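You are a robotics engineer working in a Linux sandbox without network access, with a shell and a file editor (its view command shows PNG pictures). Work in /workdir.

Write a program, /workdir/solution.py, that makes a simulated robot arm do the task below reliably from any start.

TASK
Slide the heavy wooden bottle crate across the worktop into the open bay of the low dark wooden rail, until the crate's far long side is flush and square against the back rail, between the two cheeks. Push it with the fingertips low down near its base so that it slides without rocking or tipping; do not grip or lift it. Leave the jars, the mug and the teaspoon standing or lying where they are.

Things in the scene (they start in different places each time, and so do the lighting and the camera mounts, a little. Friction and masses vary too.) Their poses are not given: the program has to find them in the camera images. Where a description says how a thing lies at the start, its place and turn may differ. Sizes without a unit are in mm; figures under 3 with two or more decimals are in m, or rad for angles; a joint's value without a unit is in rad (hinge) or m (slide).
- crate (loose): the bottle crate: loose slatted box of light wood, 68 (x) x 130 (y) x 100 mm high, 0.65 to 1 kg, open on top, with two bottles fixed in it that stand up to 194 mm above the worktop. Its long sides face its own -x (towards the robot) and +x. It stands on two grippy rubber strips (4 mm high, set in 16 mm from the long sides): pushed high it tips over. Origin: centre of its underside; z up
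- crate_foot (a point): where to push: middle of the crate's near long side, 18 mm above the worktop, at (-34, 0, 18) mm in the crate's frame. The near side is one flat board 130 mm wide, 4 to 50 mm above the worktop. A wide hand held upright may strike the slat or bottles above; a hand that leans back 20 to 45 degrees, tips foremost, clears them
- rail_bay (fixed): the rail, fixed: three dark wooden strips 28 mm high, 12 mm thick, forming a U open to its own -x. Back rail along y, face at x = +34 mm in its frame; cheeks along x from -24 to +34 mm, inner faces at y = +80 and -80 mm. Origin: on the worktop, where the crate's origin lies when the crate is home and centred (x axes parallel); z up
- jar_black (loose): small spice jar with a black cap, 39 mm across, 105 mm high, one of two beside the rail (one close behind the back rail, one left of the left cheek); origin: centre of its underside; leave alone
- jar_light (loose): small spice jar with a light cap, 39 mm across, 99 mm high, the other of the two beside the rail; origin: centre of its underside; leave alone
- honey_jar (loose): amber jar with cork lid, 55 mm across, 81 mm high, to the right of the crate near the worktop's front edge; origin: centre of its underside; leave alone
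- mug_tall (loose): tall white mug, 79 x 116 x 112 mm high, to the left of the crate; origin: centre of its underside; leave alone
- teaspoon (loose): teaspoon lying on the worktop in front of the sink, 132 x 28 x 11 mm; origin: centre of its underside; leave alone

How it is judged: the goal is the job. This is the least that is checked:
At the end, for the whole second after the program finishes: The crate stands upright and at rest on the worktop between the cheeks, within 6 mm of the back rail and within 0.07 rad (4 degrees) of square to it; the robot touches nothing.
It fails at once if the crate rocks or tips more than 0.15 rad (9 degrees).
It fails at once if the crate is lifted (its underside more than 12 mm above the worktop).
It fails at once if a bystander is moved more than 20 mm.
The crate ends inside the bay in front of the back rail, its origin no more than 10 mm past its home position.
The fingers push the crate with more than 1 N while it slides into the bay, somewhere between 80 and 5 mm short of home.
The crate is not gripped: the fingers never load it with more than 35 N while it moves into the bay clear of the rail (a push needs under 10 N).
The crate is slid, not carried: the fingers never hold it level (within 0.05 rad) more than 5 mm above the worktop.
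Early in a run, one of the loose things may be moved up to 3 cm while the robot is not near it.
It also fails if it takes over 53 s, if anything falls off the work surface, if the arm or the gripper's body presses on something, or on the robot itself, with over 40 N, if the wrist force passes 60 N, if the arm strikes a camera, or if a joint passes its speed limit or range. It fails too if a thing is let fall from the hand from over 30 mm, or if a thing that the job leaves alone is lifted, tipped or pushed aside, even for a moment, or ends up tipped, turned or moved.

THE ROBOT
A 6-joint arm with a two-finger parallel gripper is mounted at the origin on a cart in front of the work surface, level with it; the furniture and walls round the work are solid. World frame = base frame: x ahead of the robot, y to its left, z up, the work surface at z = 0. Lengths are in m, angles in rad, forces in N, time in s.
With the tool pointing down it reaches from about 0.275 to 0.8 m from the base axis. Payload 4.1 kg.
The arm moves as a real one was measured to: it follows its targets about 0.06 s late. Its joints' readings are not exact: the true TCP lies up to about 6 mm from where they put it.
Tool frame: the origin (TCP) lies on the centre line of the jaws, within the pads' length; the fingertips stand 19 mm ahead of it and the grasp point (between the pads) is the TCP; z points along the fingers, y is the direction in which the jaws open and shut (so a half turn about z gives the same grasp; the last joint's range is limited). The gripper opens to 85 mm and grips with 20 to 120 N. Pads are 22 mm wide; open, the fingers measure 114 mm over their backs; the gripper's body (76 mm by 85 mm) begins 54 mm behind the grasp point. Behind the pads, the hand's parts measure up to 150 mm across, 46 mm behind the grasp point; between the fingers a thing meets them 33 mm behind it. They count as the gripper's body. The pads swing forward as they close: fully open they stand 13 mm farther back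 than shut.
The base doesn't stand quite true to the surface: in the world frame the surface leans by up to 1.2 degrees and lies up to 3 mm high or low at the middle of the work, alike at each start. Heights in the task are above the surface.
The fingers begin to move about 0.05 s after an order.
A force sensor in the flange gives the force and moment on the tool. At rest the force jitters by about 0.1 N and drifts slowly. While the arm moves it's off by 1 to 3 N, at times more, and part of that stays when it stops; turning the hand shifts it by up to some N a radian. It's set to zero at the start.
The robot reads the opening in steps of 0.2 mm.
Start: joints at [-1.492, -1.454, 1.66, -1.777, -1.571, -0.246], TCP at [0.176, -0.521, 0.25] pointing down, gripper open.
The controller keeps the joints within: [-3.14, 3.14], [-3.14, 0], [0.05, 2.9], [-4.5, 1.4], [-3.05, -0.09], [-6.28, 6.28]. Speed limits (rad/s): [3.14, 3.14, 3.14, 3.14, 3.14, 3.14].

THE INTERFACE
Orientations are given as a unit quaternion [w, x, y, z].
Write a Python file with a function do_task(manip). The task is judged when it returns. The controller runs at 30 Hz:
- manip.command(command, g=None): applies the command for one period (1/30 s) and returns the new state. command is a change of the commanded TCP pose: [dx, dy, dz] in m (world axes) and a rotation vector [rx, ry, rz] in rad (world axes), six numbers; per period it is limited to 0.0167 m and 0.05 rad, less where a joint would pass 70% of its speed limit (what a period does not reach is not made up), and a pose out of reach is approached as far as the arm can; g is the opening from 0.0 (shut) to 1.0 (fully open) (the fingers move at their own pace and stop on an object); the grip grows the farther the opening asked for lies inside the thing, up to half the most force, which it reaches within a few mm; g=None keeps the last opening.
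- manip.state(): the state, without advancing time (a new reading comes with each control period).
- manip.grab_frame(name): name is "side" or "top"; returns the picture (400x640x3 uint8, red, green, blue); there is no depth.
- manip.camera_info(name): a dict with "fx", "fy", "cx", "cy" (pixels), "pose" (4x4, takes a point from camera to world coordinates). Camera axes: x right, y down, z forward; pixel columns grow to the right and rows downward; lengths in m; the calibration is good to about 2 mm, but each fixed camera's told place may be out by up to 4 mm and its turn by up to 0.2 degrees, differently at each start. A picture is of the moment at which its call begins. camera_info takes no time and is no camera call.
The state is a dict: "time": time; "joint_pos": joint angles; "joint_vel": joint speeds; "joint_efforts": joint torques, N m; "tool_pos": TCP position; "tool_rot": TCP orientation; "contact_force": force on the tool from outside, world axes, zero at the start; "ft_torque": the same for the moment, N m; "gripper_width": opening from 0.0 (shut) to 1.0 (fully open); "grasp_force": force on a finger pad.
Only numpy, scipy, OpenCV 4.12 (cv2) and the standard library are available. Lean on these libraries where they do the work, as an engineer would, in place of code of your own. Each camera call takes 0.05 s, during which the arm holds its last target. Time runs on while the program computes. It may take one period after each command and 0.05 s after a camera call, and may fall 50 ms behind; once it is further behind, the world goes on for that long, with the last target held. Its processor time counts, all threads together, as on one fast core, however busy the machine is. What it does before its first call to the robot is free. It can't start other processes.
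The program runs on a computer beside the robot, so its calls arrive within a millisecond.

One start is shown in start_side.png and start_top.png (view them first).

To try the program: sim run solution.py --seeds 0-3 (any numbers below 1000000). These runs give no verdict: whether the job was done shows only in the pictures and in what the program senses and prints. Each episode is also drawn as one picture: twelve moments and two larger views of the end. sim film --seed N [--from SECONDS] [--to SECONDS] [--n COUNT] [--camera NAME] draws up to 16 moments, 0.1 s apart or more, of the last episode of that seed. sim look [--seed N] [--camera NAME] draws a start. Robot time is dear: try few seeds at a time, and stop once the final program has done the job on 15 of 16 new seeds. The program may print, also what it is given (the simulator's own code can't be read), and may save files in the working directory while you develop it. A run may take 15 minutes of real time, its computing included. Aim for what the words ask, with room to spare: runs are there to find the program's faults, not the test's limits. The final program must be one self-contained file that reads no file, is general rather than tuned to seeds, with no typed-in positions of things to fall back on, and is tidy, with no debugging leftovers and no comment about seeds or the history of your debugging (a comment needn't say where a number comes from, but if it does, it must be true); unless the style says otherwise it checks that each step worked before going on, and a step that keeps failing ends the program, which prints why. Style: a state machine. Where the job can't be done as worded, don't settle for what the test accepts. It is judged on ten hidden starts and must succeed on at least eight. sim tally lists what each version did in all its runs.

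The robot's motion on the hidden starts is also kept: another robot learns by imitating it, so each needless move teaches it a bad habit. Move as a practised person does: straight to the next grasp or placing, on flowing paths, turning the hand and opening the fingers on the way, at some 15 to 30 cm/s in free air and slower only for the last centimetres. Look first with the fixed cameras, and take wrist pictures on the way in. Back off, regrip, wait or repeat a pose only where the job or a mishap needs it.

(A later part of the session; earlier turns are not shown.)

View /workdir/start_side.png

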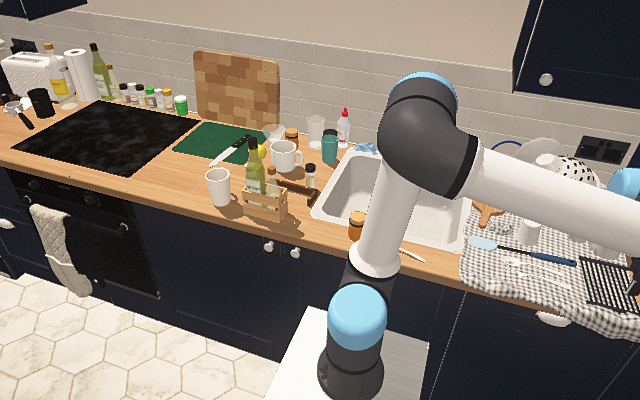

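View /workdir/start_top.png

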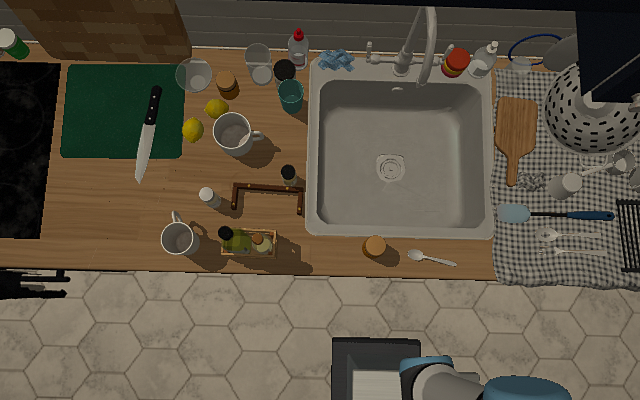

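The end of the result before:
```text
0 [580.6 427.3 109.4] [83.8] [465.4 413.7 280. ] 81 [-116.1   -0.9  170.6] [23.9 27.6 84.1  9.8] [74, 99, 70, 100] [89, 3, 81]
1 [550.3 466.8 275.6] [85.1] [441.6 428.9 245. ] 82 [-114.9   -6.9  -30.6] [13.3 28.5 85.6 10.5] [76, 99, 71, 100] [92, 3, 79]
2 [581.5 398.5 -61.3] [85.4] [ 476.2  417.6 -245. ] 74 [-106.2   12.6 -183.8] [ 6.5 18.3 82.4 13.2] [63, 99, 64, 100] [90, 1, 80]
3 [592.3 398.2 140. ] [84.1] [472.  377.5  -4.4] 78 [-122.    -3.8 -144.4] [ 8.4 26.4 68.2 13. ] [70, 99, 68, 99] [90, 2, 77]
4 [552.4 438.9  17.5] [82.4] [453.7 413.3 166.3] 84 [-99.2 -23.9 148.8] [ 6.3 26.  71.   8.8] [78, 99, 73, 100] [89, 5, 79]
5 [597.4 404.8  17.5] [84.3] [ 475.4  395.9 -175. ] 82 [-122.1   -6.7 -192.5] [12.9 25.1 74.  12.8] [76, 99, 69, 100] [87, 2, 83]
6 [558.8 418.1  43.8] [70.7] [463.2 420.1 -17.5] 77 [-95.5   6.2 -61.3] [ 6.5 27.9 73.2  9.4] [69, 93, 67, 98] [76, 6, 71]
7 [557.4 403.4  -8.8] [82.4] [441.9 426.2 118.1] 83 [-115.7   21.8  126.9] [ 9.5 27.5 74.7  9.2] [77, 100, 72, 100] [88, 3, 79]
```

```bash
cd /workdir; cat > ov.py <<'E'
import pickle,cv2,numpy as np,solution as S
np.set_printoptions(precision=1,suppress=True,linewidth=150)
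def rect(rgb,p,pose,z,h=110,res=.5):
    X,Y=np.meshgrid(-np.arange(-h,h+.1,res),-np.arange(-h,h+.1,res),indexing='ij')
    w=S.turn([X.ravel()/1e3,Y.ravel()/1e3],pose[2])+pose[:2,None]
    q=p.projection@np.vstack([w,np.full(X.size,z),np.ones(X.size)])
    return cv2.remap(rgb,(q[:2]/q[2]).T.reshape(*X.shape,2).astype(np.float32),None,cv2.INTER_CUBIC),X,Y
if __name__=='__main__':
  T=[]
  for i in range(8):
    d=pickle.load(open(f'data/s{i}.pkl','rb'));p=S.Picture(d['top'],d['top_info']);r=p.find_rail()
    im,X,Y=rect(d['top'],p,r,.028);g=im[...,1].astype(float);o=[]
    for a,b in[(40,50),(40,-50),(-12,86),(-12,-86)]:
        m=np.hypot(X-a,Y-b)<5.5;w=np.clip(g-np.percentile(g[m],55),0,None)*m;o+=[(w*X).sum()/w.sum(),(w*Y).sum()/w.sum()]
    print(np.array(o))
    im=np.clip(im*1.5,0,255).astype(np.uint8)
    cv2.polylines(im,[np.array([[220-2*y,220-2*x] for x,y in[(-24,80),(34,80),(34,-80),(-24,-80),(-24,-92),(46,-92),(46,92),(-24,92)]])],True,(0,255,255));T.append(im[90:310,:,::-1])
  cv2.imwrite('z.png',np.vstack([np.hstack(T[j:j+2]) for j in range(0,8,2)]))
E
python3 ov.py
```

View /workdir/z.png

```text
[ 40.2  51.   39.3 -49.9 -11.5  86.7 -12.8 -85.9]
[ 40.8  49.5  40.9 -50.7 -11.2  85.2 -11.2 -86.9]
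[ 41.1  49.9  40.5 -50.5 -11.4  86.2 -11.9 -86.8]
[ 40.7  49.4  39.4 -50.6 -11.1  85.8 -12.9 -86.4]
[ 40.8  50.7  40.6 -49.7 -10.8  86.3 -11.3 -85.5]
[ 40.7  50.1  40.2 -50.1 -10.6  86.2 -11.9 -85.1]
[ 40.1  49.8  40.5 -50.7 -12.6  85.6 -11.3 -87.1]
[ 40.7  50.7  40.7 -49.6 -11.1  86.6 -11.7 -85.8]
```

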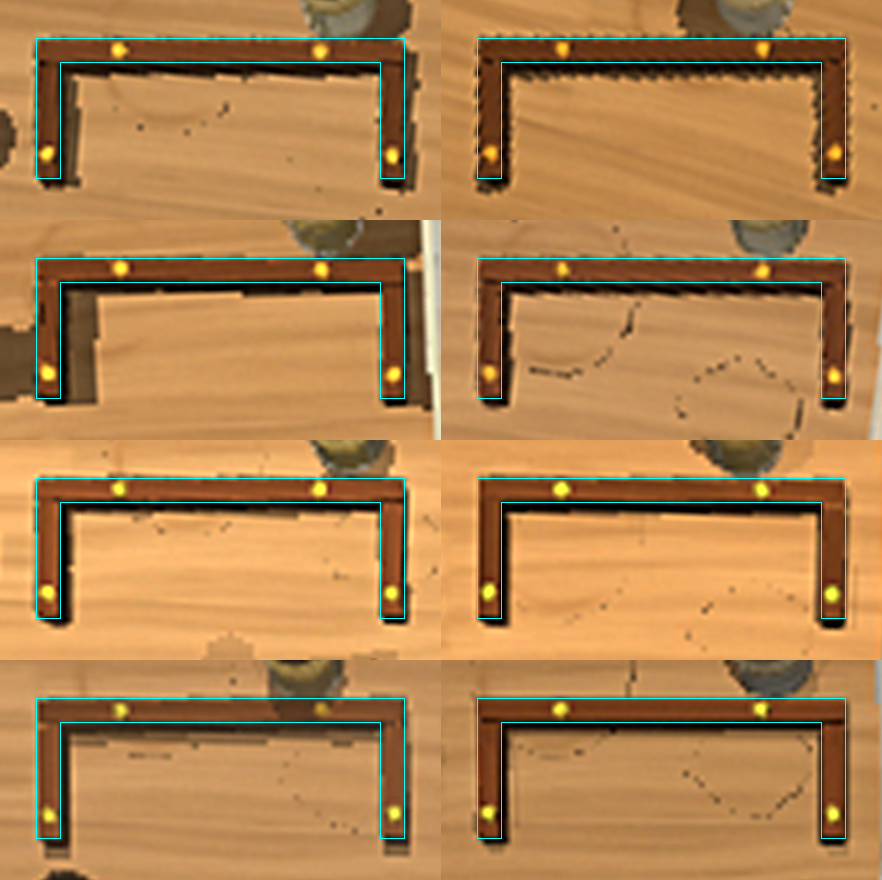

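```bash
cd /workdir; cat >> solution.py <<'E'


# ---------------------------------------------------------------- the hand

def tool_rotation(pose):
    return Rotation.from_euler("ZYX", [pose[3], -pose[4], np.pi])


def tool_position(pose):
    return pose[:3] - tool_rotation(pose).apply(TIP_EDGE)


def planar(hand_pose):
    return hand_pose[[0, 1, 3]]


class Hand:
    """Moves the fingertips through hand poses, one per control period."""

    def __init__(self, manip):
        self.manip = manip
        self.target = self.measured()
        self.speed = 0.0
        self.forces = deque([np.zeros(3)], maxlen=6)
        self.force_zero = np.zeros(3)

    def measured(self):
        state = self.manip.state()
        rotation = Rotation.from_quat(state["tool_rot"], scalar_first=True)
        yaw, pitch, _ = rotation.as_euler("ZYX")
        return np.r_[state["tool_pos"] + rotation.apply(TIP_EDGE), yaw, -pitch]

    def step(self, pose):
        shift = tool_position(pose) - tool_position(self.target)
        twist = (tool_rotation(pose) * tool_rotation(self.target).inv()).as_rotvec()
        state = self.manip.command(np.r_[shift, twist], OPENING)
        self.target = pose
        self.forces.append(np.array(state["contact_force"]))

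    def stride(self, speed, accel):
        """The length of the next step, working up to the given speed."""
        self.speed = min(speed, self.speed + accel * DT)
        return self.speed * DT

    def advance(self, distance):
        self.step(self.target + np.r_[distance * heading(self.target[3]), 0, 0])

    def tare(self):
        self.force_zero = np.median(self.forces, axis=0)

    def force(self):
        return self.forces[-1] - self.force_zero

    def push_force(self):
        return -self.force() @ heading(self.target[3])


class Curve:
    """A Bezier curve that is travelled by its length."""

    def __init__(self, *points):
        self.points = BPoly(np.array(points)[:, None], [0, 1])(np.linspace(0, 1, 300))
        self.along = np.r_[0, np.cumsum(np.linalg.norm(np.diff(self.points, axis=0), axis=1))]
        self.length = self.along[-1]

    def at(self, distance):
        return np.array([np.interp(distance, self.along, axis) for axis in self.points.T])


def ease(value, start, end):
    """Rises smoothly from 0 to 1 as value goes from start to end."""
    t = np.clip((value - start) / (end - start), 0, 1)
    return t * t * (3 - 2 * t)


def stand_off_pose(crate):
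    x, y, yaw = compose(crate, [-CRATE_HALF[0] - STAND_OFF, 0, 0])
    return np.array([x, y, PUSH_HEIGHT, yaw, LEAN])


def reach_curve(start, goal):
    """Round the robot's base, high over the worktop, then down behind the crate and level."""
    back, up = -heading(goal[3]), np.array([0, 0, 1.0])
    middle = (start[:3] + goal[:3]) / 2
    middle[:2] *= 0.62 / np.linalg.norm(middle[:2])
    middle[2] = 0.28
    return Curve(start[:3], middle, goal[:3] + 0.09 * back + 0.20 * up, goal[:3] + 0.06 * back, goal[:3])


# ---------------------------------------------------------------- steering

def steer(crate, stride):
    """The crate's pose in the rail's frame after one stride towards the bay's centre line."""
    x, y, yaw = crate
    course = np.clip(np.arctan2(-y, STEER_LENGTH), yaw - MAX_CRAB, yaw + MAX_CRAB)
    curvature = np.clip(-yaw / STEER_LENGTH, -MAX_CURVATURE, MAX_CURVATURE)
    return crate + stride * np.array([np.cos(course), np.sin(course), curvature])


# ---------------------------------------------------------------- the state machine

class Job:
    """Each state is a method that does its step, checks it and returns the next state."""

    def __init__(self, manip):
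        self.manip = manip
        self.hand = Hand(manip)
        self.rail = None        # planar poses in the world, as the top camera sees them
        self.crate = None
        self.lead = None        # the pushed crate's planar pose in the hand's frame

    def run(self):
        state = self.survey
        while state is not None:
            state = state()

    def picture(self):
        return Picture(self.manip.grab_frame("top"), self.manip.camera_info("top"))

    def pushed_crate(self):
        """Where the hand's target puts the crate, in the rail's frame."""
        return relative(self.rail, compose(planar(self.hand.target), self.lead))

    def survey(self):
        picture = self.picture()
        self.rail = picture.find_rail()
        self.crate = picture.find_crate(compose(self.rail, [-0.12, 0, 0]), [0.07, 0.08, 0.42])
        return self.reach

    def reach(self):
        hand = self.hand
        start, goal = hand.target, stand_off_pose(self.crate)
        curve = reach_curve(start, goal)
        done, looked_at, shift = 0.0, None, np.zeros(5)
        while done < curve.length:
            left = curve.length - done
            if looked_at is None and left < 0.08:
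                looked_at = done
                self.crate = self.picture().find_crate(self.crate, [0.036, 0.036, 0.2])
                shift = stand_off_pose(self.crate) - goal
            done += hand.stride(min(FREE_SPEED, TOUCH_SPEED + 2.0 * left), FREE_ACCEL)
            turned = [ease(done, 0, curve.length - 0.08), ease(done, 0.4 * curve.length, curve.length - 0.08)]
            pose = np.r_[curve.at(done), start[3:] + turned * (goal[3:] - start[3:])]
            if looked_at is not None:
                pose += shift * ease(done, looked_at, curve.length)
            hand.step(pose)
        return self.touch

    def touch(self):
        hand = self.hand
        hand.tare()
        for _ in range(int(2.2 * STAND_OFF / (TOUCH_SPEED * DT))):
            hand.advance(hand.stride(TOUCH_SPEED, PUSH_ACCEL))
            if hand.push_force() > TOUCH_FORCE:
                self.lead = np.append(relative(planar(hand.measured()), self.crate)[:2], 0)
                return self.push
        print("no touch")

    def push(self):
        hand = self.hand
        looks = [self.pushed_crate()[0] + 0.018, -0.045]
        while (crate := self.pushed_crate())[0] < -0.008:
            if looks and crate[0] > looks[0]:
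                looks.pop(0)
                tips = planar(hand.measured())
                seen = self.picture().find_crate(compose(tips, self.lead), [0.012, 0.012, 0.07])
                self.lead[:2] = relative(tips, seen)[:2]
                continue
            stride = hand.stride(min(PUSH_SPEED, SEAT_SPEED + 3.0 * (-crate[0] - 0.003)), PUSH_ACCEL)
            x, y, yaw = compose(compose(self.rail, steer(crate, stride)), -self.lead)
            hand.step(np.array([x, y, hand.target[2], yaw, LEAN]))
            if hand.push_force() > BUMP_FORCE:
                print("jam")
                return self.retreat
        return self.seat

    def seat(self):
        hand = self.hand
        hand.tare()
        while (short := -self.pushed_crate()[0]) > -0.008:
            hand.advance(hand.stride(SEAT_SPEED + 3.0 * max(short - 0.003, 0), PUSH_ACCEL))
            if hand.push_force() > SEAT_FORCE:
                return self.retreat
        print("no rail")
        return self.retreat

    def retreat(self):
        hand = self.hand
        start, back = hand.target, -heading(hand.target[3])
        curve = Curve(start[:3], start[:3] + 0.025 * back, start[:3] + 0.05 * back + [0, 0, 0.035])
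        done, hand.speed = 0.0, 0.0
        while done < curve.length:
            done += hand.stride(np.sqrt(2 * FREE_ACCEL * (curve.length - done)), FREE_ACCEL)
            hand.step(np.r_[curve.at(done), start[3:]])
        return self.check

    def check(self):
        seen = self.picture().find_crate(self.rail, [0.04, 0.03, 0.2])
        print("final", relative(self.rail, seen) * 1000)


def do_task(manip):
    Job(manip).run()
E
cat > kin.py <<'E'
import numpy as np,solution as S
from scipy.spatial.transform import Rotation as Ro
np.set_printoptions(precision=2,suppress=True,linewidth=170)
d=[.1625,0,0,.1333,.0997,.0996];a=[0,-.425,-.3922,0,0,0];al=[np.pi/2,0,0,np.pi/2,-np.pi/2,0]
def fk(q,L=0):
    T=np.diag([-1.,-1,1,1]);o=[]
    for i in range(6):
        c,s,ca,sa=np.cos(q[i]),np.sin(q[i]),np.cos(al[i]),np.sin(al[i])
        T=T@np.array([[c,-s*ca,s*sa,a[i]*c],[s,c*ca,-c*sa,a[i]*s],[0,sa,ca,d[i]],[0,0,0,1]]);o.append(T[:3,3])
    return T,o
q=np.array([-1.492116,-1.453512,1.660032,-1.777296,-1.5708,-0.246156]);T,_=fk(q);print(T)
R0=Ro.from_quat([0,.81214,-.58346,0],scalar_first=True);p0=np.array([.1755,-.5212,.2503])
X=np.eye(4);X[:3,:3]=R0.as_matrix();X[:3,3]=p0;E=np.linalg.inv(T)@X;print(E)
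from scipy.optimize import least_squares
start=np.r_[p0+R0.apply(S.TIP_EDGE),R0.as_euler('ZYX')[0],0]
for cr in([.44,.43,.25],[.475,.38,-.25]):
  goal=S.stand_off_pose(np.array(cr));c=S.reach_curve(start,goal);qq=q;print(c.length)
  for s in np.r_[np.arange(0,c.length-.1,.06),c.length-np.array([.1,.08,.06,.04,.02,0])]:
    t=[S.ease(s,0,c.length-.08),S.ease(s,.4*c.length,c.length-.08)];P=np.r_[c.at(s),start[3:]+t*(goal[3:]-start[3:])]
    def r(q):
        T=fk(q)[0]@E;return np.r_[T[:3,3]-S.tool_position(P),(Ro.from_matrix(T[:3,:3])*S.tool_rotation(P).inv()).as_rotvec()]
    qq=least_squares(r,qq).x;o=fk(qq)[1];print('%.2f'%s,P,qq,'wrist r %.2f'%np.hypot(*o[4][:2]),S.relative(np.array(cr),S.planar(P))[:2]*100)
E
python3 kin.py
```

```text
[[-0.95 -0.32 -0.    0.17]
 [-0.32  0.95  0.   -0.52]
 [-0.    0.   -1.    0.4 ]
 [ 0.    0.    0.    1.  ]]
[[ 0.    1.    0.   -0.  ]
 [-1.    0.   -0.   -0.  ]
 [-0.   -0.    1.    0.15]
 [ 0.    0.    0.    1.  ]]
1.094114653484247
0.00 [ 0.18 -0.53  0.24 -1.25  0.  ] [-1.49 -1.45  1.66 -1.78 -1.57 -0.25] wrist r 0.55 [-49.08 -86.72]
0.06 [ 0.22 -0.49  0.24 -1.23  0.  ] [-1.4  -1.51  1.72 -1.77 -1.57 -0.17] wrist r 0.52 [-43.98 -83.58]
0.12 [ 0.26 -0.44  0.24 -1.19  0.  ] [-1.31 -1.57  1.77 -1.77 -1.57 -0.12] wrist r 0.50 [-39.14 -80.05]
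0.18 [ 0.29 -0.39  0.25 -1.12  0.  ] [-1.21 -1.63  1.82 -1.76 -1.57 -0.09] wrist r 0.48 [-34.61 -76.13]
0.24 [ 0.32 -0.34  0.25 -1.03  0.  ] [-1.1  -1.68  1.86 -1.75 -1.57 -0.07] wrist r 0.46 [-30.44 -71.83]
0.30 [ 0.35 -0.29  0.25 -0.93  0.  ] [-0.99 -1.73  1.9  -1.74 -1.57 -0.06] wrist r 0.44 [-26.65 -67.17]
0.36 [ 0.37 -0.23  0.25 -0.81  0.  ] [-0.87 -1.77  1.94 -1.74 -1.57 -0.06] wrist r 0.42 [-23.28 -62.21]
0.42 [ 0.38 -0.17  0.24 -0.69  0.  ] [-0.75 -1.81  1.97 -1.74 -1.57 -0.06] wrist r 0.41 [-20.34 -56.99]
0.48 [ 0.39 -0.11  0.24 -0.56  0.01] [-0.61 -1.84  2.01 -1.75 -1.57 -0.06] wrist r 0.40 [-17.83 -51.56]
0.54 [ 0.4  -0.05  0.23 -0.43  0.04] [-0.48 -1.87  2.06 -1.8  -1.57 -0.05] wrist r 0.38 [-15.75 -45.97]
0.60 [ 0.4   0.    0.23 -0.29  0.1 ] [-0.33 -1.91  2.12 -1.89 -1.57 -0.03] wrist r 0.37 [-14.06 -40.28]
0.66 [ 0.4   0.06  0.21 -0.17  0.17] [-0.18 -1.93  2.19 -2.01 -1.57 -0.01] wrist r 0.35 [-12.73 -34.54]
0.72 [ 0.4   0.12  0.2  -0.05  0.25] [-0.02 -1.93  2.27 -2.16 -1.58  0.03] wrist r 0.34 [-11.73 -28.78]
0.78 [0.39 0.18 0.18 0.05 0.33] [ 0.13 -1.9   2.33 -2.34 -1.6   0.08] wrist r 0.34 [-11.02 -23.06]
0.84 [0.38 0.23 0.16 0.13 0.41] [ 0.29 -1.82  2.39 -2.54 -1.63  0.15] wrist r 0.34 [-10.54 -17.44]
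0.90 [0.37 0.29 0.14 0.2  0.47] [ 0.44 -1.7   2.41 -2.74 -1.68  0.22] wrist r 0.36 [-10.2  -11.99]
0.96 [0.36 0.34 0.11 0.24 0.51] [ 0.58 -1.54  2.41 -2.92 -1.73  0.3 ] wrist r 0.38 [-9.84 -6.88]
0.99 [0.36 0.37 0.09 0.25 0.52] [ 0.64 -1.44  2.39 -3.01 -1.76  0.34] wrist r 0.40 [-9.5  -4.25]
1.01 [0.36 0.38 0.07 0.25 0.52] [ 0.67 -1.38  2.37 -3.05 -1.78  0.37] wrist r 0.41 [-9.19 -2.85]
1.03 [0.36 0.39 0.06 0.25 0.52] [ 0.69 -1.31  2.35 -3.09 -1.79  0.39] wrist r 0.42 [-8.73 -1.64]
1.05 [0.36 0.4  0.04 0.25 0.52] [ 0.71 -1.25  2.32 -3.12 -1.79  0.4 ] wrist r 0.43 [-8.   -0.68]
1.07 [0.37 0.41 0.03 0.25 0.52] [ 0.71 -1.19  2.29 -3.16 -1.79  0.4 ] wrist r 0.44 [-6.81 -0.12]
1.09 [0.39 0.42 0.02 0.25 0.52] [ 0.69 -1.15  2.26 -3.16 -1.79  0.39] wrist r 0.46 [-5.  0.]
1.0890583946162717
0.00 [ 0.18 -0.53  0.24 -1.25  0.  ] [-1.49 -1.45  1.66 -1.78 -1.57 -0.25] wrist r 0.55 [ -6.12 -95.65]
0.06 [ 0.22 -0.49  0.24 -1.24  0.  ] [-1.4  -1.51  1.71 -1.77 -1.57 -0.17] wrist r 0.53 [ -3.07 -90.5 ]
0.12 [ 0.26 -0.44  0.24 -1.21  0.  ] [-1.31 -1.57  1.76 -1.77 -1.57 -0.1 ] wrist r 0.50 [ -0.45 -85.12]
0.18 [ 0.29 -0.39  0.25 -1.16  0.  ] [-1.21 -1.62  1.81 -1.76 -1.57 -0.04] wrist r 0.48 [  1.71 -79.53]
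0.24 [ 0.33 -0.34  0.25 -1.1   0.  ] [-1.1  -1.67  1.85 -1.75 -1.57  0.  ] wrist r 0.46 [  3.38 -73.77]
0.30 [ 0.35 -0.29  0.25 -1.03  0.  ] [-0.99 -1.72  1.89 -1.74 -1.57  0.05] wrist r 0.44 [  4.56 -67.89]
0.36 [ 0.37 -0.23  0.25 -0.96  0.  ] [-0.87 -1.76  1.93 -1.74 -1.57  0.09] wrist r 0.43 [  5.25 -61.93]
0.42 [ 0.39 -0.18  0.24 -0.87  0.  ] [-0.74 -1.79  1.96 -1.74 -1.57  0.13] wrist r 0.42 [  5.48 -55.94]
0.48 [ 0.4  -0.12  0.24 -0.78  0.01] [-0.6  -1.81  1.99 -1.76 -1.57  0.18] wrist r 0.41 [  5.26 -49.97]
0.54 [ 0.41 -0.06  0.23 -0.7   0.05] [-0.45 -1.84  2.04 -1.81 -1.58  0.24] wrist r 0.40 [  4.64 -44.03]
0.60 [ 0.42  0.    0.23 -0.61  0.1 ] [-0.29 -1.86  2.09 -1.9  -1.6   0.31] wrist r 0.38 [  3.65 -38.17]
0.66 [ 0.42  0.06  0.22 -0.53  0.18] [-0.12 -1.86  2.15 -2.02 -1.64  0.4 ] wrist r 0.38 [  2.34 -32.42]
0.72 [ 0.42  0.12  0.2  -0.45  0.26] [ 0.05 -1.84  2.2  -2.16 -1.69  0.49] wrist r 0.38 [  0.75 -26.78]
0.78 [ 0.41  0.18  0.19 -0.38  0.34] [ 0.23 -1.78  2.24 -2.31 -1.76  0.59] wrist r 0.38 [ -1.06 -21.3 ]
0.84 [ 0.41  0.23  0.17 -0.32  0.41] [ 0.4  -1.69  2.25 -2.45 -1.84  0.68] wrist r 0.40 [ -3.03 -15.99]
0.90 [ 0.4   0.29  0.14 -0.28  0.47] [ 0.55 -1.57  2.25 -2.58 -1.91  0.77] wrist r 0.42 [ -5.05 -10.92]
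0.96 [ 0.39  0.34  0.11 -0.26  0.51] [ 0.67 -1.43  2.22 -2.69 -1.97  0.86] wrist r 0.45 [-6.93 -6.18]
0.99 [ 0.39  0.36  0.09 -0.25  0.52] [ 0.71 -1.35  2.19 -2.73 -1.99  0.9 ] wrist r 0.47 [-7.65 -4.07]
1.01 [ 0.39  0.37  0.08 -0.25  0.52] [ 0.74 -1.3   2.17 -2.75 -2.    0.92] wrist r 0.48 [-7.98 -2.75]
1.03 [ 0.39  0.38  0.06 -0.25  0.52] [ 0.75 -1.25  2.15 -2.78 -2.01  0.93] wrist r 0.49 [-8.09 -1.57]
1.05 [ 0.4   0.39  0.04 -0.25  0.52] [ 0.76 -1.19  2.14 -2.82 -2.01  0.94] wrist r 0.50 [-7.78 -0.64]
1.07 [ 0.41  0.4   0.03 -0.25  0.52] [ 0.75 -1.14  2.12 -2.86 -2.    0.93] wrist r 0.51 [-6.79 -0.1 ]
1.09 [ 0.43  0.39  0.02 -0.25  0.52] [ 0.72 -1.11  2.1  -2.88 -1.99  0.9 ] wrist r 0.51 [-5.  0.]
```

```bash
cd /workdir; cat > harness.txt <<'E'

import pickle as _pk
class _Log:
    def __init__(s,m): s.m=m; s.rows=[]; s.pics=[]; s.tag=''
    def command(s,c,g=None):
        st=s.m.command(c,g); s.rows.append((s.tag,np.array(c),st)); return st
    def state(s): return s.m.state()
    def grab_frame(s,n):
        st=s.m.state(); im=s.m.grab_frame(n); s.pics.append((s.tag,n,st,im,s.m.camera_info(n))); return im
    def camera_info(s,n): return s.m.camera_info(n)
def _wrap(job,log):
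    for n in('survey','reach','touch','push','seat','retreat','check'):
        def mk(n,f):
            def w():
                log.tag=n; r=f(); print(n,'t=%.2f'%log.state()['time'], '' if job.lead is None else (job.pushed_crate()*1e3,job.lead*1e3), 'F',job.hand.force(), relative(job.rail,job.crate)*1e3 if n in('survey','reach') else ''); return r
            return w
        setattr(job,n,mk(n,getattr(job,n)))
def do_task(manip):
    np.set_printoptions(precision=1,suppress=True)
    log=_Log(manip); job=DevJob(log); _wrap(job,log)
    k=int(abs(manip.camera_info('top')['pose'][0][3])*1e7)%100000; print('key',k)
    try: job.run()
    finally: _pk.dump(dict(rows=log.rows,pics=log.pics,rail=job.rail),open(f'data/run_{k}.pkl','wb'))
E
cat > probe.txt <<'E'
class DevJob(Job):
    def touch(self):
        h=self.hand;p=h.target.copy()
        for _ in range(10):h.step(h.target)
        h.tare()
        while h.force()[2]<2.5 and h.target[2]>-.01:h.step(h.target-[0,0,.0002,0,0])
        print('worktop: tip edge at',h.measured()*1e3,h.force())
        while h.target[2]<p[2]:h.step(h.target+[0,0,.001,0,0])
        for _ in range(5):h.step(h.target)
        for _ in range(6):h.advance(.0005)
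        return Job.touch(self)
E
cat solution.py probe.txt harness.txt > dev.py; sim run dev.py --seeds 2-4
```

```text
seed 2: ran (12.02 s)
  peaks (forces smoothed over 0.04 s; joint_speed as a share of its limit): {'wrist_N': 10.06, 'joint_speed': 0.28}
  printed:
    key 55019
    survey t=0.05  F [0. 0. 0.] [-106.2   12.6 -183.8]
    reach t=4.73  F [0.2 1.4 1. ] [-106.2   12.6 -183.8]
    worktop: tip edge at [ 427.8  429.7   11.8 -245.1  523.8] [-0.4 -0.7  2.6]
    touch t=7.23 (array([-104.5,   12.2, -183.8]), array([39.5, -0.1,  0. ])) F [-3.   1.5  1. ] 
    push t=9.13 (array([-7.8, -0. , -0. ]), array([38.9, -2.4,  0. ])) F [-2.5 -0.3 -1.8] 
    seat t=10.00 (array([ 1.3, -0. , -0. ]), array([38.9, -2.4,  0. ])) F [-8.2 -2.2  3.9] 
    retreat t=10.67 (array([-48.7,  -0. ,  -0. ]), array([38.9, -2.4,  0. ])) F [2.2 0.4 2. ] 
    final [  0.5   0.3 -13.1]
    check t=10.72 (array([-48.7,  -0. ,  -0. ]), array([38.9, -2.4,  0. ])) F [2.2 0.4 2. ] 
seed 3: ran (12.44 s, 0.06 s of it while the program computed)
  peaks (forces smoothed over 0.04 s; joint_speed as a share of its limit): {'wrist_N': 10.63, 'joint_speed': 0.3}
  printed:
    key 9717
    survey t=0.11  F [0. 0. 0.] [-122.    -3.8 -144.4]
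    reach t=4.62  F [-1.1  0.4 -0.5] [-122.    -3.8 -144.4]
    worktop: tip edge at [422.  377.7  10.8  -4.5 523.9] [-0.7 -0.8  3.4]
    touch t=7.46 (array([-120.3,   -4.1, -144.4]), array([34.8, -0.1,  0. ])) F [-4.   1.3  1.4] 
    push t=9.59 (array([-7.5, -0. , -0. ]), array([34.4, -1.3,  0. ])) F [-3.8 -0.6  1.9] 
    seat t=10.43 (array([ 1.2, -0. , -0. ]), array([34.4, -1.3,  0. ])) F [-6.3 -3.   2.6] 
    retreat t=11.09 (array([-48.8,  -0. ,  -0. ]), array([34.4, -1.3,  0. ])) F [ 3.1  0.7 -1.3] 
    final [ 0.2 -0.  -8.8]
    check t=11.14 (array([-48.8,  -0. ,  -0. ]), array([34.4, -1.3,  0. ])) F [ 3.1  0.7 -1.3] 
seed 4: ran (12.32 s, 0.07 s of it while the program computed)
  peaks (forces smoothed over 0.04 s; joint_speed as a share of its limit): {'wrist_N': 11.09, 'joint_speed': 0.32}
  printed:
    key 26805
    survey t=0.12  F [0. 0. 0.] [-99.2 -23.9 148.8]
    reach t=4.67  F [ 3.5 -0.9  0. ] [-99.2 -23.6 144.4]
    worktop: tip edge at [404.4 405.5  11.  161.7 524.1] [-1.4 -1.3  4.2]
    touch t=7.58 (array([-97.4, -23.4, 144.4]), array([31.3, -0. ,  0. ])) F [-3.9  0.7  1.3] 
    push t=9.41 (array([-8., -0.,  0.]), array([31.7, -2.1,  0. ])) F [-4.2  0.4  2.2] 
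    seat t=10.31 (array([ 1.5, -0. ,  0. ]), array([31.7, -2.1,  0. ])) F [-6.5 -2.5  2.8] 
    retreat t=10.97 (array([-48.5,  -0. ,   0. ]), array([31.7, -2.1,  0. ])) F [ 3.5  0.6 -1.4] 
    final [  0.8   0.2 -17.5]
    check t=11.03 (array([-48.5,  -0. ,   0. ]), array([31.7, -2.1,  0. ])) F [ 3.5  0.6 -1.4] 
seed 2 drawn, picture: /workdir/pics/film_11_2.png
seed 3 drawn, picture: /workdir/pics/film_11_3.png
seed 4 drawn, picture: /workdir/pics/film_11_4.png
3 run
```

View /workdir/pics/film_11_4.png

```bash
cd /workdir; cat > an.py <<'E'
import pickle,sys,numpy as np,solution as S,cv2,ov
from scipy.spatial.transform import Rotation as Ro
np.set_printoptions(precision=1,suppress=True,linewidth=170)
def tip(st):
    R=Ro.from_quat(st['tool_rot'],scalar_first=True);return np.r_[st['tool_pos']+R.apply(S.TIP_EDGE),R.as_euler('ZYX')[0]]
def pics(keys):
  T=[]
  for k in keys:
    d=pickle.load(open(f'data/run_{k}.pkl','rb'));r=d['rail'];row=[]
    for tag,n,st,im,info in d['pics']:
        if n!='top':continue
        p=S.Picture(im,info);c,s=p.fit(S.CRATE_MODEL,S.compose(r,[-.08,0,0]),[.1,.06,.35]);h=tip(st)
        print(k,tag,'%.2f'%st['time'],S.relative(r,c)*1e3,'%.2f'%s,'in hand',S.relative(h[[0,1,3]],c)*1e3)
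        o=np.clip(ov.rect(im,p,S.compose(r,[-.07,0,0]),.1,h=140,res=.8)[0]*1.4,0,255).astype(np.uint8)
        P=np.array([S.relative(S.compose(r,[-.07,0,0]),S.compose(c,[a*.034,b*.065,0]))[:2] for a,b in[(1,1),(1,-1),(-1,-1),(-1,1)]])
        cv2.polylines(o,[np.round((175-P[:,::-1]*1250)*16).astype(np.int32)],True,(0,255,255),1,cv2.LINE_AA,4);row.append(o[...,::-1])
    T.append(row)
  n=max(map(len,T));cv2.imwrite('z.png',np.vstack([np.hstack(r+[r[0]*0]*(n-len(r))) for r in T]))
def trace(k,step=2):
    d=pickle.load(open(f'data/run_{k}.pkl','rb'))
    for tag,c,st in [x for x in d['rows'] if x[0] in('touch','push','seat')][-130::step]:
        h=tip(st);print(tag,'%.2f'%st['time'],S.relative(d['rail'],h[[0,1,3]])*1e3,'z %.1f'%(h[2]*1e3),S.turn(st['contact_force'],-h[3]),'%.1f'%st['contact_force'][2],'g %.3f %.1f'%(st['gripper_width'],st['grasp_force']))
if __name__=='__main__':
    pics(sys.argv[1:])
E
python3 an.py 55019 9717 26805; python3 -c "import an;an.trace(26805)"
```

View /workdir/z.png

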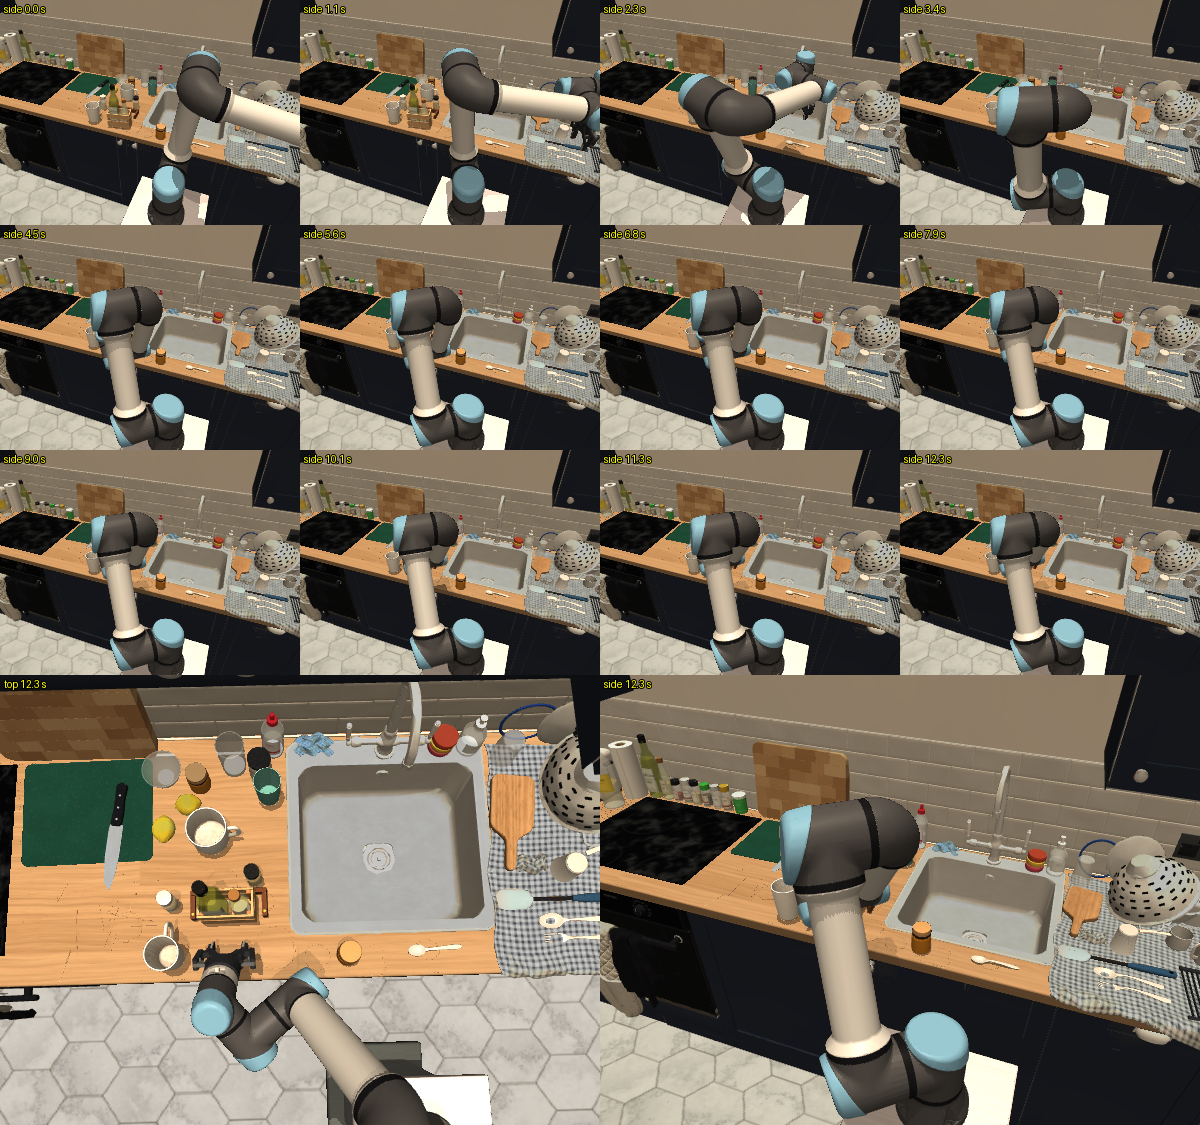

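```text
55019 survey 0.00 [-106.3   12.7 -183.8] 0.74 in hand [-804.8  584.5 1001. ]
55019 reach 3.85 [-106.3   12.7 -183.8] 0.75 in hand [78.3 33.7 -0.3]
55019 push 7.63 [-88.6   1.7 -70. ] 0.78 in hand [ 39.   -1.1 -25.4]
55019 push 8.38 [-46.9  -1.2 -21.9] 0.76 in hand [ 38.8  -2.4 -21.4]
55019 check 10.67 [  0.6   0.2 -17.5] 0.78 in hand [ 87.8  -2.3 -17.5]
9717 survey 0.00 [-121.9   -3.7 -148.8] 0.78 in hand [-768.1  567.9 1237.2]
9717 reach 3.74 [-121.9   -3.7 -148.8] 0.78 in hand [87.1 31.2 -4.8]
9717 push 7.83 [-103.8   -2.   -52.5] 0.82 in hand [ 34.4  -1.1 -18.1]
9717 push 8.81 [-47.9   0.  -17.5] 0.80 in hand [ 34.3  -1.4 -17.5]
9717 check 11.09 [ 0.3  0.  -8.8] 0.80 in hand [83.1 -1.4 -8.7]
26805 survey 0.00 [-99.2 -23.9 148.8] 0.84 in hand [-807.9  561.8 1412.2]
26805 reach 3.83 [-99.2 -23.9 148.8] 0.84 in hand [90.9 30.8 -0.4]
26805 push 8.01 [-80.7 -11.7   0. ] 0.80 in hand [ 31.4  -2.  -24.1]
26805 push 8.66 [-47.   -0.3 -30.6] 0.80 in hand [ 31.8  -1.9 -31.9]
26805 check 10.97 [  0.8   0.3 -21.9] 0.80 in hand [ 80.5  -1.9 -21.9]
touch 5.91 [-148.7  -30.8  144.4] z 13.9 [ 2.8 -1.5] 0.4 g 0.750 0.0
touch 5.97 [-148.6  -30.8  144.3] z 13.5 [ 3.1 -1.7] 0.3 g 0.750 0.0
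touch 6.04 [-148.6  -30.8  144.4] z 13.1 [ 3.2 -1.5] 0.2 g 0.750 0.0
touch 6.11 [-148.6  -30.8  144.4] z 12.7 [ 3.  -1.6] 0.1 g 0.750 0.0
touch 6.17 [-148.7  -30.8  144.4] z 12.3 [ 3.1 -1.5] 0.1 g 0.750 0.0
touch 6.24 [-148.7  -30.8  144.4] z 11.9 [ 3.1 -1.6] 0.3 g 0.750 0.0
touch 6.31 [-148.6  -30.8  144.3] z 11.5 [ 3.  -1.9] 0.3 g 0.750 0.0
touch 6.38 [-148.6  -30.8  144.2] z 11.2 [ 2.  -2.2] 2.8 g 0.750 1.2
touch 6.44 [-148.5  -30.7  144.2] z 11.1 [ 0.7 -2.7] 4.8 g 0.750 2.4
touch 6.51 [-148.7  -30.8  144.5] z 12.1 [ 3.1 -1.7] -0.1 g 0.750 0.0
touch 6.58 [-148.6  -30.9  144.4] z 14.1 [ 3.1 -1.3] -0.0 g 0.750 0.0
touch 6.64 [-148.7  -30.8  144.4] z 16.1 [ 3.1 -1.9] 0.2 g 0.750 0.0
touch 6.71 [-148.6  -30.8  144.4] z 18.2 [ 3.1 -1.9] -0.0 g 0.750 0.0
touch 6.78 [-148.6  -30.8  144.3] z 19.6 [ 3.2 -1.5] 0.3 g 0.750 0.0
touch 6.84 [-148.6  -30.8  144.3] z 19.8 [ 3.5 -1.6] -0.0 g 0.750 0.0
touch 6.91 [-148.6  -30.8  144.4] z 19.7 [ 3.  -1.5] 0.0 g 0.750 0.0
touch 6.97 [-147.9  -30.7  144.4] z 19.6 [ 3.4 -2.2] 0.0 g 0.750 0.0
touch 7.04 [-146.9  -30.6  144.4] z 19.6 [ 3.  -1.7] 0.3 g 0.750 0.0
touch 7.11 [-145.8  -30.4  144.4] z 19.6 [ 2.3 -1.7] 0.0 g 0.750 0.0
touch 7.17 [-143.9  -30.1  144.4] z 19.6 [ 2.9 -1.7] 0.2 g 0.750 0.0
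touch 7.24 [-141.6  -29.8  144.4] z 19.6 [ 2.8 -1.6] 0.3 g 0.750 0.0
touch 7.31 [-139.2  -29.4  144.4] z 19.6 [ 3.6 -1.7] 0.6 g 0.750 0.0
touch 7.38 [-136.9  -29.1  144.4] z 19.6 [ 2.8 -1.6] -0.0 g 0.750 0.0
touch 7.44 [-134.6  -28.8  144.4] z 19.6 [ 2.5 -1.6] -0.1 g 0.750 0.0
touch 7.51 [-132.3  -28.5  144.3] z 19.6 [ 2.7 -1.5] 0.0 g 0.750 0.0
touch 7.58 [-130.1  -28.1  144.5] z 19.5 [-0.7 -0.4] 1.5 g 0.750 1.6
push 7.64 [-128.   -27.1  136.5] z 19.5 [-0.9 -1.9] 2.7 g 0.750 1.8
push 7.71 [-125.8  -24.6  113.3] z 19.4 [ 0.4 -4.3] 2.7 g 0.750 1.6
push 7.78 [-123.1  -21.3   84.7] z 19.5 [ 0.  -4.5] 1.5 g 0.750 1.4
push 7.84 [-120.   -17.8   59.5] z 19.5 [ 0.2 -3.2] 1.5 g 0.750 1.3
push 7.91 [-117.   -14.7   41.6] z 19.5 [-0.1 -2.4] 2.0 g 0.750 1.4
push 7.97 [-113.8  -11.9   28.9] z 19.6 [-0.6 -3. ] 1.5 g 0.750 1.5
push 8.09 [-109.7   -8.5   18.2] z 19.6 [-1.9 -4.7] 2.3 g 0.750 1.9
push 8.16 [-107.3   -6.8   13.9] z 19.5 [-0.5 -4.4] 2.6 g 0.750 1.6
push 8.22 [-103.9   -4.5    9.7] z 19.6 [-0.2 -2.8] 2.4 g 0.750 1.6
push 8.29 [-100.3   -2.6    6.8] z 19.6 [-1.  -2.5] 2.8 g 0.750 1.7
push 8.36 [-96.6  -1.2   5. ] z 19.6 [-1.3 -1.6] 2.6 g 0.750 1.8
push 8.43 [-92.7  -0.2   3.5] z 19.6 [-2.1 -1.7] 2.5 g 0.750 1.9
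push 8.49 [-88.8   0.5   2.5] z 19.6 [-1.7 -1.1] 2.7 g 0.750 1.9
push 8.56 [-84.8   1.    1.8] z 19.6 [-1.8 -1.7] 2.3 g 0.750 1.9
push 8.62 [-80.8   1.4   1.4] z 19.6 [-1.4 -1.9] 2.5 g 0.750 1.9
push 8.74 [-75.7   1.6   0.7] z 19.6 [-2.9 -1.7] 2.2 g 0.750 2.2
push 8.81 [-72.8   1.8   0.9] z 19.6 [-1.5 -1.5] 2.7 g 0.750 2.0
push 8.88 [-68.9   2.    0.8] z 19.7 [-1.  -1.3] 2.4 g 0.750 1.8
push 8.94 [-64.8   2.    0.6] z 19.6 [-0.7 -1. ] 1.8 g 0.750 1.9
push 9.01 [-60.8   2.1   0.5] z 19.6 [-1.3 -1.4] 2.1 g 0.750 1.9
push 9.07 [-56.8   2.1   0.4] z 19.6 [-1.2 -1.5] 2.6 g 0.750 1.9
push 9.14 [-52.8   2.1   0.3] z 19.6 [-0.6 -1.6] 3.1 g 0.750 1.8
push 9.21 [-49.    2.1   0.3] z 19.6 [-0.7 -0.8] 2.9 g 0.750 1.8
push 9.28 [-45.8   2.1   0.3] z 19.6 [-0.6 -1.7] 2.2 g 0.750 1.8
push 9.34 [-43.2   2.2   0.3] z 19.6 [-0.8 -1.4] 2.6 g 0.750 1.8
push 9.41 [-41.1   2.1   0.2] z 19.6 [-0.9 -0.8] 2.4 g 0.750 1.8
seat 9.47 [-39.4   2.1   0.2] z 19.6 [-0.6 -1.2] 2.8 g 0.750 1.8
seat 9.54 [-38.    2.1   0.2] z 19.6 [-1.2 -1.3] 2.7 g 0.750 1.8
seat 9.61 [-36.9   2.2   0.3] z 19.6 [-0.8 -1.7] 2.1 g 0.750 1.8
seat 9.68 [-36.    2.2   0.3] z 19.6 [-0.6 -1.3] 2.4 g 0.750 1.8
seat 9.74 [-35.3   2.2   0.3] z 19.6 [-0.9 -1.6] 2.3 g 0.750 1.8
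seat 9.81 [-34.7   2.2   0.3] z 19.7 [-0.6 -1.6] 2.3 g 0.750 1.9
seat 9.88 [-34.2   2.2   0.3] z 19.6 [-1.3 -1.3] 2.5 g 0.750 1.9
seat 9.94 [-33.7   2.2   0.3] z 19.6 [-1.  -1.2] 2.5 g 0.750 1.9
seat 10.01 [-33.1   2.2   0.3] z 19.7 [-1.  -1.3] 2.5 g 0.750 1.9
seat 10.07 [-32.6   2.2   0.2] z 19.6 [-1.3 -1.2] 2.2 g 0.750 1.9
seat 10.14 [-32.    2.2   0.3] z 19.6 [-1. -1.] 2.3 g 0.750 1.9
seat 10.21 [-31.5   2.2   0.3] z 19.7 [-0.9 -0.9] 2.5 g 0.750 1.9
seat 10.28 [-31.1   2.2   0.5] z 19.6 [-5.7 -2.6] 4.3 g 0.750 4.0
```

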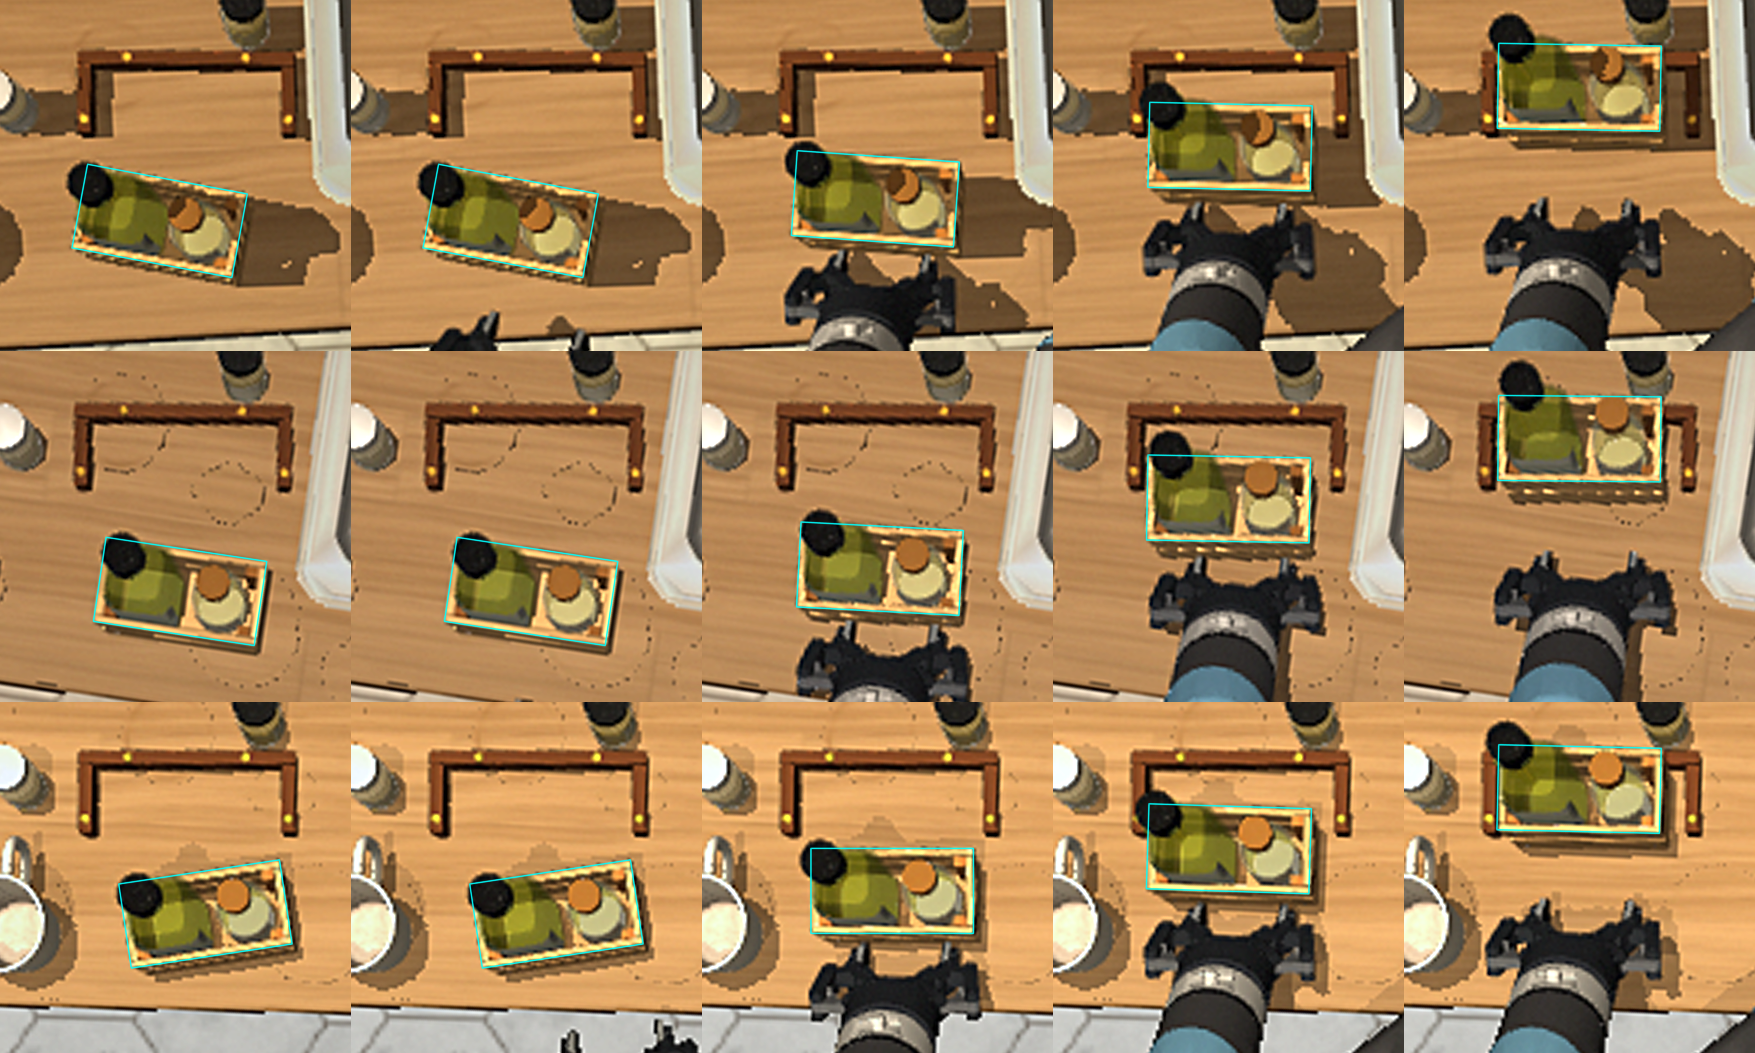

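```bash
cd /workdir; time sim look --seed 100 --camera top; ls pics; python3 -c "
import cv2,glob;print([(f,cv2.imread(f).shape) for f in glob.glob('pics/*')])"
```

```text
picture: /workdir/pics/look_1.png
film_11_2.png
film_11_3.png
film_11_4.png
look_1.png
[('pics/film_11_2.png', (1125, 1200, 3)), ('pics/film_11_4.png', (1125, 1200, 3)), ('pics/look_1.png', (400, 640, 3)), ('pics/film_11_3.png', (1125, 1200, 3))]

real	0m8.421s
user	0m0.064s
sys	0m0.033s
```

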